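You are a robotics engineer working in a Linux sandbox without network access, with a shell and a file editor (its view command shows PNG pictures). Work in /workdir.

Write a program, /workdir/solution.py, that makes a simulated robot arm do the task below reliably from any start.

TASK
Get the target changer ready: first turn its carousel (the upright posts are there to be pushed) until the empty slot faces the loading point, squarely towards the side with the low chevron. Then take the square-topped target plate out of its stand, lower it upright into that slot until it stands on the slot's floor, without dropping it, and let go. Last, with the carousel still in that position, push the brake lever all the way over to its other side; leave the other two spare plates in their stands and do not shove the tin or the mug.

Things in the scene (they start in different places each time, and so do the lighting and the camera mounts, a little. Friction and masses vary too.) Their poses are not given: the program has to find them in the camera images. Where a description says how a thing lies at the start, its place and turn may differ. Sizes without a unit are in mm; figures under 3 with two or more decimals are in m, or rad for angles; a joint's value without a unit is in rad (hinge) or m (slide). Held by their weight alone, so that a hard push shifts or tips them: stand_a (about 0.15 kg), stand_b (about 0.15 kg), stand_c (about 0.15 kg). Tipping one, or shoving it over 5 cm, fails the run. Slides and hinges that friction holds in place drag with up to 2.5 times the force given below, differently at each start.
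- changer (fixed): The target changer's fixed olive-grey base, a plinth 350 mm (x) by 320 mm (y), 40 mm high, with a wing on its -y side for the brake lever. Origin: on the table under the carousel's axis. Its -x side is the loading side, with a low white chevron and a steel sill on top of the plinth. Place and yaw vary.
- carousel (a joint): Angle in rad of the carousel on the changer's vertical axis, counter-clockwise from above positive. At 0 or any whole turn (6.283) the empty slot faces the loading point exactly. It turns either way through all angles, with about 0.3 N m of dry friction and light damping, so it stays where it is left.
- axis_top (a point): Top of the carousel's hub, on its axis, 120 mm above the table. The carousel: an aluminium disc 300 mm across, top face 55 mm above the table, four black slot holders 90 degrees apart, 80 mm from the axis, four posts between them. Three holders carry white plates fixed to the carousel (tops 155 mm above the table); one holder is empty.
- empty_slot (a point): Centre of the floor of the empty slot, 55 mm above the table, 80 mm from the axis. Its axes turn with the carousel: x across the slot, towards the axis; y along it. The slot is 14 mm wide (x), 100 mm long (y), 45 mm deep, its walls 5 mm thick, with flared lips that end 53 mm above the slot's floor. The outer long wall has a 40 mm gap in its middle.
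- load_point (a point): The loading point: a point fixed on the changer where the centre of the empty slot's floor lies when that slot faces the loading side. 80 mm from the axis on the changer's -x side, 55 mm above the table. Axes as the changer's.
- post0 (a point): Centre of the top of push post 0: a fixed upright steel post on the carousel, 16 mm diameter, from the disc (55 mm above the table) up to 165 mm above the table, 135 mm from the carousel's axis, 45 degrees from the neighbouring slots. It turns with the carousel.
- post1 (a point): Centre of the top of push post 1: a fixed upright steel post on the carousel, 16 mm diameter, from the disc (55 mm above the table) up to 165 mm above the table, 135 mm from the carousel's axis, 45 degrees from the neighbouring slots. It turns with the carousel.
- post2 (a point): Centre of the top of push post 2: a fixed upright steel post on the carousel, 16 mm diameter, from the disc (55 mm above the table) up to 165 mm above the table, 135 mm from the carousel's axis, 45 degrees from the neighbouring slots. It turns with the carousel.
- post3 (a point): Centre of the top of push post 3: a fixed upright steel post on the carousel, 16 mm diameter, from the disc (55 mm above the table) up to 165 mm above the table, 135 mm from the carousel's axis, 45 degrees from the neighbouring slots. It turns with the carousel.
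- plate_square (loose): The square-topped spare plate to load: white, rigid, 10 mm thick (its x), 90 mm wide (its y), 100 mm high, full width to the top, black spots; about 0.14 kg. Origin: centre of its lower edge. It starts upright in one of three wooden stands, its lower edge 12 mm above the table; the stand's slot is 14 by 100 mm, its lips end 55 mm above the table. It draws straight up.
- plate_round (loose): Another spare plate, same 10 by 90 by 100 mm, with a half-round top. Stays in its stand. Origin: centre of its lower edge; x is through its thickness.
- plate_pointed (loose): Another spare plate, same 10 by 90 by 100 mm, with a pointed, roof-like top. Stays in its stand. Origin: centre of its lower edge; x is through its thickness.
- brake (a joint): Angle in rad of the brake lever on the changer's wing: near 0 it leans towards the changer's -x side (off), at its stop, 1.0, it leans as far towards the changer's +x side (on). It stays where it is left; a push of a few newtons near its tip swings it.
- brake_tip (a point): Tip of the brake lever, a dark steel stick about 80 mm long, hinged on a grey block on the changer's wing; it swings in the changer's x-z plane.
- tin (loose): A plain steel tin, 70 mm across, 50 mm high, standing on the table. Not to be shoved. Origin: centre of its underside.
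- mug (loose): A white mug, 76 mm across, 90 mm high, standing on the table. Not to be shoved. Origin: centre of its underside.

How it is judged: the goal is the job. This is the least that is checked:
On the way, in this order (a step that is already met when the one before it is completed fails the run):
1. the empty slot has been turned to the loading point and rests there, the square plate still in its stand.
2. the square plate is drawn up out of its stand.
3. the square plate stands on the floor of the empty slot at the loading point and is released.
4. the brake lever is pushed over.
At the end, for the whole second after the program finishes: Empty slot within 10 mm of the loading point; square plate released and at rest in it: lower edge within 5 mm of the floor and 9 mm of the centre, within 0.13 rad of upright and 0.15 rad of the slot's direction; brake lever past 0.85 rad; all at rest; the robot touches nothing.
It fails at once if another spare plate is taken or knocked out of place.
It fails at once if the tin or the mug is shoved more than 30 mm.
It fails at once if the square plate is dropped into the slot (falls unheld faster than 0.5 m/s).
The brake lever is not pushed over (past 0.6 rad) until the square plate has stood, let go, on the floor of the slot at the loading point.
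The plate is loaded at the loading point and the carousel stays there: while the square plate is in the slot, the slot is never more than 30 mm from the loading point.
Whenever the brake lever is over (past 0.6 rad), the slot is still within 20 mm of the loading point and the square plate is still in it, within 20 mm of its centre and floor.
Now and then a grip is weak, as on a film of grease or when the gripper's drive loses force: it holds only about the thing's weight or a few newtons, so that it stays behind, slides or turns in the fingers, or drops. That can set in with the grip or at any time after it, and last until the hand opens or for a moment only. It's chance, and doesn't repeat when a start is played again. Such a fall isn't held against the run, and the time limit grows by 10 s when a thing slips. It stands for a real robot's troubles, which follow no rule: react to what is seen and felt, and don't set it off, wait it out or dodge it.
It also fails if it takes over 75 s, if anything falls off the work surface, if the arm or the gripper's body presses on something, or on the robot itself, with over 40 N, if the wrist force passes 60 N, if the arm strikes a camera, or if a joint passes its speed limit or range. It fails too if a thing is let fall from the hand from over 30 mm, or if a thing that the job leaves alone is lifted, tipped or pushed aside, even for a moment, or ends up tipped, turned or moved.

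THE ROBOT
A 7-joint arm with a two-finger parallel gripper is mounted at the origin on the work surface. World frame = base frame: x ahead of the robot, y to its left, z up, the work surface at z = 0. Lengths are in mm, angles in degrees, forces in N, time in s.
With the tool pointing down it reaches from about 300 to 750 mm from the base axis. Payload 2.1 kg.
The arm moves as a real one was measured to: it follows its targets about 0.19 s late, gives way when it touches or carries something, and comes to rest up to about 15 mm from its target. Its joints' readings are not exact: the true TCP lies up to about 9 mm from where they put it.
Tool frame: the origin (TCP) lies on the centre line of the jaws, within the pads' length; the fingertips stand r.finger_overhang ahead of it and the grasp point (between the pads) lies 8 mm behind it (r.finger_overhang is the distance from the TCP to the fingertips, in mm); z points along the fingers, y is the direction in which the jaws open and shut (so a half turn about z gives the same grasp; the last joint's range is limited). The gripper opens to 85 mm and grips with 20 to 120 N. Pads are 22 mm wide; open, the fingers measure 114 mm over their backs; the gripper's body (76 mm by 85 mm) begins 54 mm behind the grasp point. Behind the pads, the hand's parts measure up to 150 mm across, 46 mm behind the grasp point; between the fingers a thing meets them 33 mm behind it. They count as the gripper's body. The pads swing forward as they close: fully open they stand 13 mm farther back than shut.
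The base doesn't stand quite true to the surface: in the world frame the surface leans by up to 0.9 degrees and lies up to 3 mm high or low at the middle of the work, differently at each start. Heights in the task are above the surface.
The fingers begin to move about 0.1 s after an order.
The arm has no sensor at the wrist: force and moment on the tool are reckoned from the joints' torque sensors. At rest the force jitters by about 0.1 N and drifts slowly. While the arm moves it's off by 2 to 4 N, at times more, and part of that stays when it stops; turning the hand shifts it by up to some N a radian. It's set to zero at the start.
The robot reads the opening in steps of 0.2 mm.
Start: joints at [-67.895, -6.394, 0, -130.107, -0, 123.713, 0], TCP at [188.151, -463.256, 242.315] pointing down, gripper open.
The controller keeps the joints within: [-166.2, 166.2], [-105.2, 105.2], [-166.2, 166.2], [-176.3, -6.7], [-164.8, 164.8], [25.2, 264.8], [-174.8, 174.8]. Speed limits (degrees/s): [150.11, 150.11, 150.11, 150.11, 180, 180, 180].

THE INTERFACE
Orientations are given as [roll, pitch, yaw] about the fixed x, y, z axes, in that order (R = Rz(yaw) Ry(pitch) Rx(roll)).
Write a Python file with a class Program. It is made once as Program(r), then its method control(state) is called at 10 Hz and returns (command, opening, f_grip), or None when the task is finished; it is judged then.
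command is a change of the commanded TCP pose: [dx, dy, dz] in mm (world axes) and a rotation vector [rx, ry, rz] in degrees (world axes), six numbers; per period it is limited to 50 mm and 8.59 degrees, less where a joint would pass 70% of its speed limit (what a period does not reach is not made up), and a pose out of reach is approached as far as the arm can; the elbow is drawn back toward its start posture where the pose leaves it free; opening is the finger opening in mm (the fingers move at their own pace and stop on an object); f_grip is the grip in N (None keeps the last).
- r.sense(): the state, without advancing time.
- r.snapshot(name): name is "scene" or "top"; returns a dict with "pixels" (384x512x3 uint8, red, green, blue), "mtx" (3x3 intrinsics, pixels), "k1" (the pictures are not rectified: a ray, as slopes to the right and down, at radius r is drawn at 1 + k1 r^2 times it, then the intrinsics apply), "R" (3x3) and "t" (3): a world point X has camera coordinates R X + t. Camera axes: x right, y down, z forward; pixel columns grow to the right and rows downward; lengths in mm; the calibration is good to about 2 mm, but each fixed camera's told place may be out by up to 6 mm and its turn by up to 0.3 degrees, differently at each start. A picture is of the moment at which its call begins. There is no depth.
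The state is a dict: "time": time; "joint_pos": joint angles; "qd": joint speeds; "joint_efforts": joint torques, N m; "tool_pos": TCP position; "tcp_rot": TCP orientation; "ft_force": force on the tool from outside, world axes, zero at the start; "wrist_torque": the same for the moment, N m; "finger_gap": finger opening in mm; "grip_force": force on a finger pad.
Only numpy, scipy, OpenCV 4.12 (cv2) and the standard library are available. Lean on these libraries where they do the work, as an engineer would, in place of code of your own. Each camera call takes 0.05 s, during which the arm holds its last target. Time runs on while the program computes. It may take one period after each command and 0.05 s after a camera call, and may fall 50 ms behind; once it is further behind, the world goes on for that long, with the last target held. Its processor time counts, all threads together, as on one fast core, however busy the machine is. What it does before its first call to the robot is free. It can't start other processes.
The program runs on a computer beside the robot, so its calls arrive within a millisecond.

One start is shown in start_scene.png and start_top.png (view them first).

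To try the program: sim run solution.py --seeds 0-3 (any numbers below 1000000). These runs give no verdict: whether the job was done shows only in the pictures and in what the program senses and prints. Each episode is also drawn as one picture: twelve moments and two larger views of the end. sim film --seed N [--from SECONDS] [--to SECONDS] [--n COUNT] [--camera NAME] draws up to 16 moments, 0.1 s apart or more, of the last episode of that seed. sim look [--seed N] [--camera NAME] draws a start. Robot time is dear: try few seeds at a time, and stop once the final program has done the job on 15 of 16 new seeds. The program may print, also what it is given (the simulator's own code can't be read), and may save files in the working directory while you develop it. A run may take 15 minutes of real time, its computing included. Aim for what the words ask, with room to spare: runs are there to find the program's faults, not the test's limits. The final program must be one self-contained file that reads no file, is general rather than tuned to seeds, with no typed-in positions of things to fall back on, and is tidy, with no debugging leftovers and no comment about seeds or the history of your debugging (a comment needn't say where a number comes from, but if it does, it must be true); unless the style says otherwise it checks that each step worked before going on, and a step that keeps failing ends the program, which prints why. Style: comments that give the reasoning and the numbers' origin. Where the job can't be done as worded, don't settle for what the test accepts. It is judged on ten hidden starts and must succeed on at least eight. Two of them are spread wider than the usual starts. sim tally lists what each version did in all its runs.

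View /workdir/start_scene.png

View /workdir/start_top.png

```bash
cd /workdir; ls -la; sim --help; sim run --help; sim look --help; sim film --help; nproc; python3 -V
```

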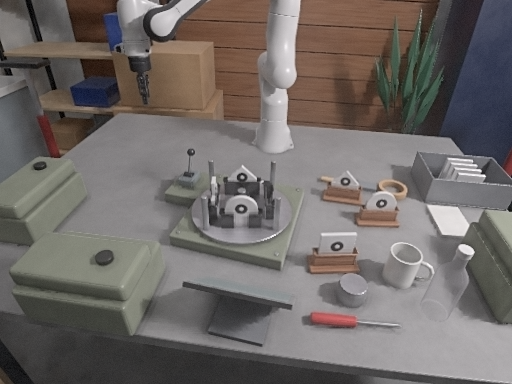

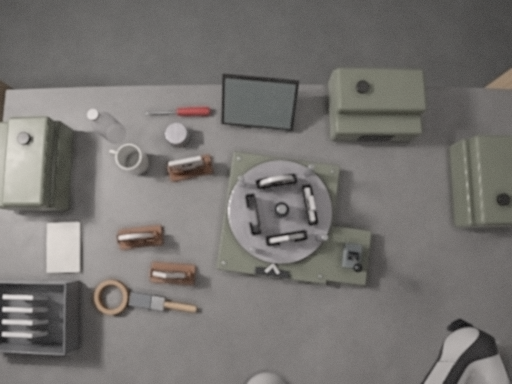

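```text
total 512
drwxr-xr-x  3 agent agent   4096 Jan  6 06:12 .
drwxr-xr-x 23 root  root    4096 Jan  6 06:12 ..
drwxr-xr-x  2 agent agent   4096 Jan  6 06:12 pics
-rw-r--r--  1 agent agent 265706 Jan  1  1970 start_scene.png
-rw-r--r--  1 agent agent 245662 Jan  1  1970 start_top.png
usage: sim [-h] {run,look,film,tally} ...

positional arguments:
  {run,look,film,tally}

options:
  -h, --help            show this help message and exit
usage: sim run [-h] [--seeds SEEDS] [--film] program

positional arguments:
  program

options:
  -h, --help     show this help message and exit
  --seeds SEEDS
  --film
usage: sim look [-h] [--seed SEED] [--camera CAMERA]

options:
  -h, --help       show this help message and exit
  --seed SEED
  --camera CAMERA
usage: sim film [-h] [--seed SEED] [--from START] [--to STOP] [--n N]
                [--camera CAMERA]

options:
  -h, --help       show this help message and exit
  --seed SEED
  --from START
  --to STOP
  --n N
  --camera CAMERA
4
Python 3.13.15
```

```bash
cd /workdir; mkdir -p data; cat > cap.py <<'E'
import numpy as np, pickle, time, os
class Program:
    def __init__(s, r):
        s.r=r
        d={n:[r.snapshot(n) for i in range(3)] for n in ('scene','top')}
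        d['state']=r.sense()
        k=len(os.listdir('/workdir/data'))
        pickle.dump(d,open('/workdir/data/s%02d.pkl'%k,'wb'))
        print(k,r.finger_overhang,d['state'],[a for a in dir(r) if a[0]!='_'])
        for n in ('scene','top'):
            c=d[n][0]; print(n,c.keys(),c['mtx'],c['k1'],c['R'],-c['R'].T@c['t'])
    def control(s,st): return None
E
sim run cap.py --seeds 0; ls data pics; sim look --seed 1; python3 -c "import matplotlib, PIL"; pip list 2>/dev/null
```

```text
seed 0: ran (1.6 s)
  peaks (forces smoothed over 0.04 s; joint_speed as a share of its limit): {'wrist_N': 0.06, 'joint_speed': 0.0}
  printed:
    0 11.0 {'time': 0.3, 'joint_pos': array([-6.78952752e+01, -6.26852909e+00, -2.82703668e-05, -1.30124635e+02,
           -3.34392485e-05,  1.23722691e+02, -1.32500663e-04]), 'qd': array([-0.08989146,  0.16128989, -0.06291117, -0.08429059, -0.02233248,
            0.01749151, -0.02641518]), 'joint_efforts': array([ -0.03640311, -26.76486422,  -0.1981877 ,  23.13637906,
             0.6811927 ,   2.48197901,  -0.02774748]), 'tool_pos': array([ 188.04686418, -462.9949588 ,  241.09587669]), 'tcp_rot': array([ 1.79999976e+02,  1.33414837e-01, -6.78951523e+01]), 'ft_force': array([-0.06003521, -0.12480105, -0.01405723]), 'wrist_torque': array([-0.02721843,  0.00940293, -0.02279119]), 'grip_force': 0.0, 'finger_gap': 85.491} ['PlanningError', 'finger_overhang', 'sense', 'snapshot']
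    scene dict_keys(['pixels', 'mtx', 'k1', 'R', 't']) [[329.72238243   0.         257.30677962]
     [  0.         329.72238243 189.08301416]
     [  0.           0.           1.        ]] -0.04834737919308253 [[-0.1389529   0.99018084  0.01529679]
     [ 0.5957864   0.09592573 -0.79739377]
     [-0.79103139 -0.10168656 -0.60326543]] [1301.94589745  115.04211923  681.42624834]
    top dict_keys(['pixels', 'mtx', 'k1', 'R', 't']) [[414.99225819   0.         258.91813151]
     [  0.         414.99225819 195.75964415]
     [  0.           0.           1.        ]] -0.10997575462701933 [[-0.00732595 -0.99995252 -0.00642519]
     [-0.99034294  0.00814484 -0.13839986]
     [ 0.13844562  0.00534923 -0.99035559]] [ 413.72894954   -1.87637928 1251.17148759]
1 run
data:
s00.pkl

pics:
picture: /workdir/pics/look_1.png
Traceback (most recent call last):
  File "<string>", line 1, in <module>
    import matplotlib, PIL
ModuleNotFoundError: No module named 'matplotlib'
```

```bash
cd /workdir; sim run cap.py --seeds 1-11 | grep -E "seed|^    (scene|top)|\]\] \[|\]\] -" ; ls pics; python3 -c "import cv2,scipy;print(cv2.__version__)"
cat > mont.py <<'E'
import pickle,cv2,numpy as np,glob
fs=sorted(glob.glob('data/s*.pkl'))
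for n in ('top','scene'):
    ims=[pickle.load(open(f,'rb'))[n][0]['pixels'][:,:,::-1] for f in fs[:12]]
    cv2.imwrite(f'pics/m_{n}.png',np.vstack([np.hstack(ims[i:i+3]) for i in range(0,12,3)]))
E
python3 mont.py
```

View /workdir/pics/m_top.png

View /workdir/pics/m_scene.png

```text
seed 1: ran (1.6 s)
    scene dict_keys(['pixels', 'mtx', 'k1', 'R', 't']) [[329.72238243   0.         257.30677962]
     [  0.           0.           1.        ]] -0.04834737919308253 [[-0.09900874  0.99505017  0.0085107 ]
     [-0.81714268 -0.07641997 -0.57134737]] [1312.43696003   99.83559926  630.27572696]
    top dict_keys(['pixels', 'mtx', 'k1', 'R', 't']) [[414.99225819   0.         258.91813151]
     [  0.           0.           1.        ]] -0.10997575462701933 [[-2.00177848e-02 -9.99796212e-01 -2.61193661e-03]
     [ 1.35279005e-01 -1.20084007e-04 -9.90807537e-01]] [ 411.68628552   20.18732314 1271.48956214]
seed 2: ran (1.6 s)
    scene dict_keys(['pixels', 'mtx', 'k1', 'R', 't']) [[329.72238243   0.         257.30677962]
     [  0.           0.           1.        ]] -0.04834737919308253 [[-0.14594602  0.98925548 -0.00856496]
     [-0.79290865 -0.12214732 -0.59697228]] [1319.31382722  119.96353946  666.37375096]
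    top dict_keys(['pixels', 'mtx', 'k1', 'R', 't']) [[414.99225819   0.         258.91813151]
     [  0.           0.           1.        ]] -0.10997575462701933 [[ 0.01442927 -0.99975787  0.01661332]
     [ 0.14567257 -0.0143359  -0.98922899]] [ 403.96494831   22.8341042  1274.05435028]
seed 3: ran (1.6 s)
    scene dict_keys(['pixels', 'mtx', 'k1', 'R', 't']) [[329.72238243   0.         257.30677962]
     [  0.           0.           1.        ]] -0.04834737919308253 [[-0.13287291  0.99112371 -0.00431007]
     [-0.78587475 -0.10800446 -0.60888086]] [1310.32920989  108.55464476  674.3818423 ]
    top dict_keys(['pixels', 'mtx', 'k1', 'R', 't']) [[414.99225819   0.         258.91813151]
     [  0.           0.           1.        ]] -0.10997575462701933 [[ 0.02342611 -0.99965974 -0.01147294]
     [ 0.12767972  0.01437378 -0.99171129]] [ 401.39762645   13.80053866 1271.20436312]
seed 4: ran (1.6 s)
    scene dict_keys(['pixels', 'mtx', 'k1', 'R', 't']) [[329.72238243   0.         257.30677962]
     [  0.           0.           1.        ]] -0.04834737919308253 [[-0.12467327  0.99215648 -0.00906071]
     [-0.81657211 -0.1077884  -0.56709051]] [1323.71467473  138.2840021   660.78344222]
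    top dict_keys(['pixels', 'mtx', 'k1', 'R', 't']) [[414.99225819   0.         258.91813151]
     [  0.           0.           1.        ]] -0.10997575462701933 [[ 0.0117971  -0.99986505 -0.01143272]
     [ 0.14101578  0.01298284 -0.98992222]] [ 408.19843       9.41516998 1277.45304759]
seed 5: ran (1.6 s)
    scene dict_keys(['pixels', 'mtx', 'k1', 'R', 't']) [[329.72238243   0.         257.30677962]
     [  0.           0.           1.        ]] -0.04834737919308253 [[-0.14429716  0.98906847  0.0303628 ]
     [-0.79927813 -0.09840876 -0.59284921]] [1308.27833151   99.96646573  664.02243062]
    top dict_keys(['pixels', 'mtx', 'k1', 'R', 't']) [[414.99225819   0.         258.91813151]
     [  0.           0.           1.        ]] -0.10997575462701933 [[-0.01611568 -0.9998619   0.00405706]
     [ 0.13396824 -0.00618025 -0.99096635]] [ 406.20158758   14.74116252 1259.94298868]
seed 6: ran (1.6 s)
    scene dict_keys(['pixels', 'mtx', 'k1', 'R', 't']) [[329.72238243   0.         257.30677962]
     [  0.           0.           1.        ]] -0.04834737919308253 [[-0.11692656  0.99312275  0.0059491 ]
     [-0.80224837 -0.09091929 -0.59002647]] [1310.57532377  113.18524351  665.36644681]
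    top dict_keys(['pixels', 'mtx', 'k1', 'R', 't']) [[414.99225819   0.         258.91813151]
     [  0.           0.           1.        ]] -0.10997575462701933 [[ 1.26930836e-02 -9.99919370e-01  3.71743119e-04]
     [ 1.12039110e-01  1.05280433e-03 -9.93703240e-01]] [ 446.54318675    1.68692905 1266.79263779]
seed 7: ran (1.6 s)
    scene dict_keys(['pixels', 'mtx', 'k1', 'R', 't']) [[329.72238243   0.         257.30677962]
     [  0.           0.           1.        ]] -0.04834737919308253 [[-0.1169154   0.99309101 -0.01005125]
     [-0.80051936 -0.10022444 -0.590867  ]] [1291.48548461   95.71039711  646.6029758 ]
    top dict_keys(['pixels', 'mtx', 'k1', 'R', 't']) [[414.99225819   0.         258.91813151]
     [  0.           0.           1.        ]] -0.10997575462701933 [[ 0.02975409 -0.9992584  -0.02444052]
     [ 0.15805246  0.02884712 -0.98700925]] [ 383.88520495   -5.55563948 1253.64161874]
seed 8: ran (1.6 s)
    scene dict_keys(['pixels', 'mtx', 'k1', 'R', 't']) [[329.72238243   0.         257.30677962]
     [  0.           0.           1.        ]] -0.04834737919308253 [[-0.13427086  0.99081748 -0.01587653]
     [-0.83064954 -0.12127338 -0.54342811]] [1338.38324335  120.73876997  634.31887283]
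    top dict_keys(['pixels', 'mtx', 'k1', 'R', 't']) [[414.99225819   0.         258.91813151]
     [  0.           0.           1.        ]] -0.10997575462701933 [[ 0.02301907 -0.99931265  0.02905756]
     [ 0.11691725 -0.02617491 -0.99279667]] [ 434.45938098   29.18594741 1265.92966828]
seed 9: ran (1.6 s)
    scene dict_keys(['pixels', 'mtx', 'k1', 'R', 't']) [[329.72238243   0.         257.30677962]
     [  0.           0.           1.        ]] -0.04834737919308253 [[-0.13848689  0.99036273  0.00174425]
     [-0.81533381 -0.11301168 -0.56785486]] [1315.81880864  131.21808818  641.90780451]
    top dict_keys(['pixels', 'mtx', 'k1', 'R', 't']) [[414.99225819   0.         258.91813151]
     [  0.           0.           1.        ]] -0.10997575462701933 [[-0.02691188 -0.99961585  0.00662658]
     [ 0.13762386 -0.01027084 -0.99043131]] [ 419.12091525   25.27566974 1275.06794372]
seed 10: ran (1.6 s)
    scene dict_keys(['pixels', 'mtx', 'k1', 'R', 't']) [[329.72238243   0.         257.30677962]
     [  0.           0.           1.        ]] -0.04834737919308253 [[-0.1356837   0.99071012  0.00913163]
     [-0.79109044 -0.10278657 -0.60300152]] [1311.64673259  121.87935572  656.77052664]
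    top dict_keys(['pixels', 'mtx', 'k1', 'R', 't']) [[414.99225819   0.         258.91813151]
     [  0.           0.           1.        ]] -0.10997575462701933 [[ 2.43252387e-02 -9.99699909e-01  2.89376178e-03]
     [ 8.91483848e-02 -7.13897605e-04 -9.96018100e-01]] [ 445.77434825    2.13580552 1282.64648282]
seed 11: ran (1.6 s)
    scene dict_keys(['pixels', 'mtx', 'k1', 'R', 't']) [[329.72238243   0.         257.30677962]
     [  0.           0.           1.        ]] -0.04834737919308253 [[-0.15714551  0.98756525 -0.00449011]
     [-0.79349025 -0.12896766 -0.59476093]] [1292.63185826  140.40932701  664.10073664]
    top dict_keys(['pixels', 'mtx', 'k1', 'R', 't']) [[414.99225819   0.         258.91813151]
     [  0.           0.           1.        ]] -0.10997575462701933 [[-0.00590847 -0.99993713 -0.00953043]
     [ 0.14513008  0.00857221 -0.98937545]] [ 395.41094872   17.2889126  1276.53921839]
look_1.png
4.12.0
```

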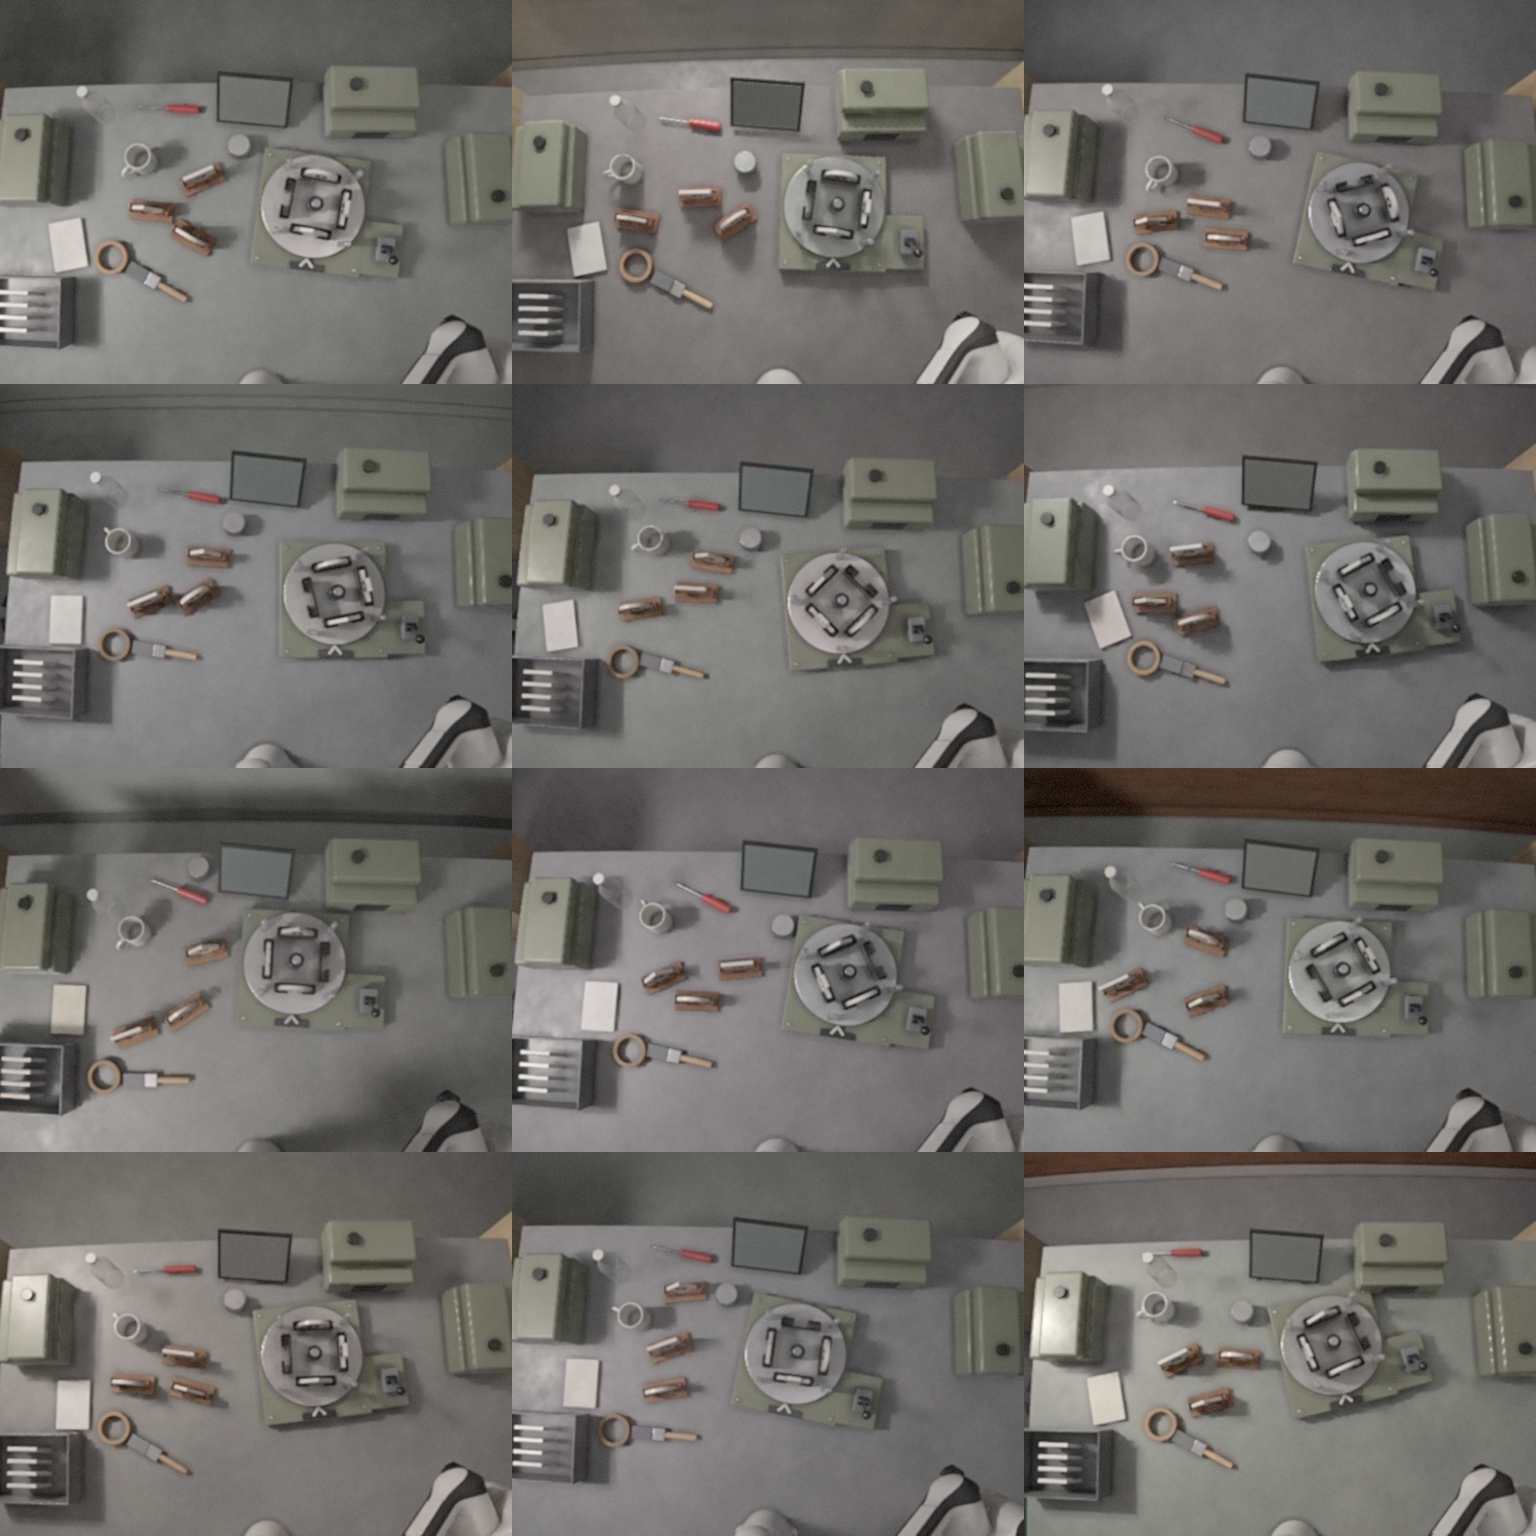

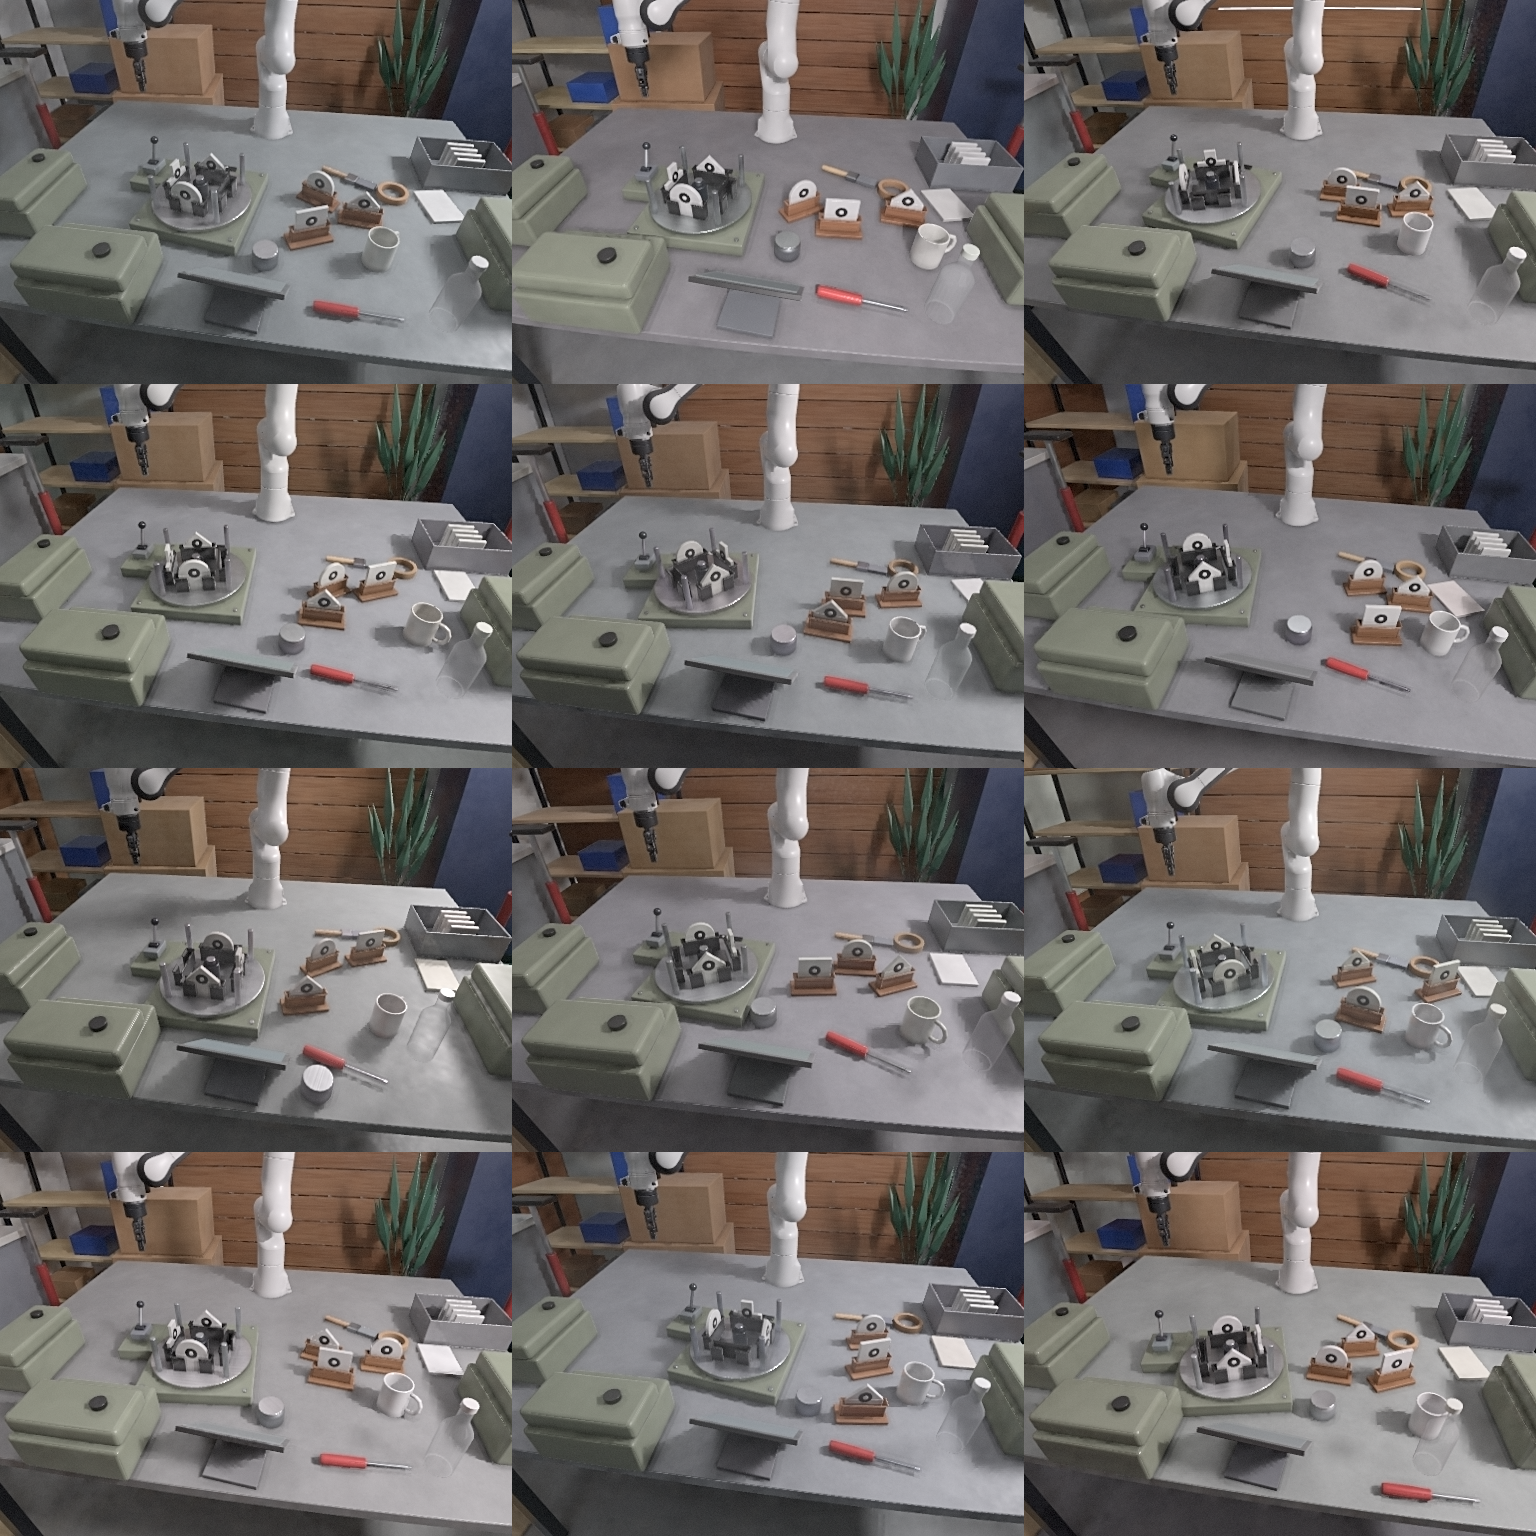

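```bash
cd /workdir; cat > lib.py <<'E'
import pickle,cv2,numpy as np,glob
def load(i):
    d=pickle.load(open('data/s%02d.pkl'%i,'rb'))
    for n in ('scene','top'):
        c=dict(d[n][0]); c['pixels']=np.mean([x['pixels'] for x in d[n]],0).astype(np.float32); d[n]=c
    return d
def proj(c,X):
    P=X@c['R'].T+c['t']; u=P[...,:2]/P[...,2:]
    u=u*(1+c['k1']*(u**2).sum(-1,keepdims=True))
    return u*c['mtx'][[0,1],[0,1]]+c['mtx'][:2,2]
def ortho(c,x0,x1,y0,y1,z,s):
    X,Y=np.meshgrid(np.arange(x1,x0,-s),np.arange(y1,y0,-s),indexing='ij')
    p=proj(c,np.stack([X,Y,np.full_like(X,z,dtype=float)],-1)).astype(np.float32)
    return cv2.remap(c['pixels'],p[...,0],p[...,1],cv2.INTER_CUBIC)
def save(n,im): cv2.imwrite('pics/'+n+'.png',np.clip(im[...,::-1] if im.ndim==3 else im,0,255).astype(np.uint8))
def zoom(im,x0,y0,x1,y1,f): return cv2.resize(im[y0:y1,x0:x1],None,fx=f,fy=f,interpolation=cv2.INTER_CUBIC)
E
python3 -c "
from lib import *
a=[];b=[]
for i in (1,4):
    d=load(i); a.append(zoom(d['top']['pixels'],90,140,430,300,5)*1.4); b.append(zoom(d['scene']['pixels'],100,130,440,270,5)*1.4)
save('a',np.vstack(a));save('b',np.vstack(b))
d=pickle.load(open('data/s01.pkl','rb'))
for n in ('top','scene'): print(np.std(d[n][0]['pixels'].astype(float)-d[n][1]['pixels'],axis=(0,1)))
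"
```

View /workdir/pics/a.png

View /workdir/pics/b.png

```text
[2.80998216 2.81512365 2.81144538]
[2.2204426  2.22376929 2.21885053]
```

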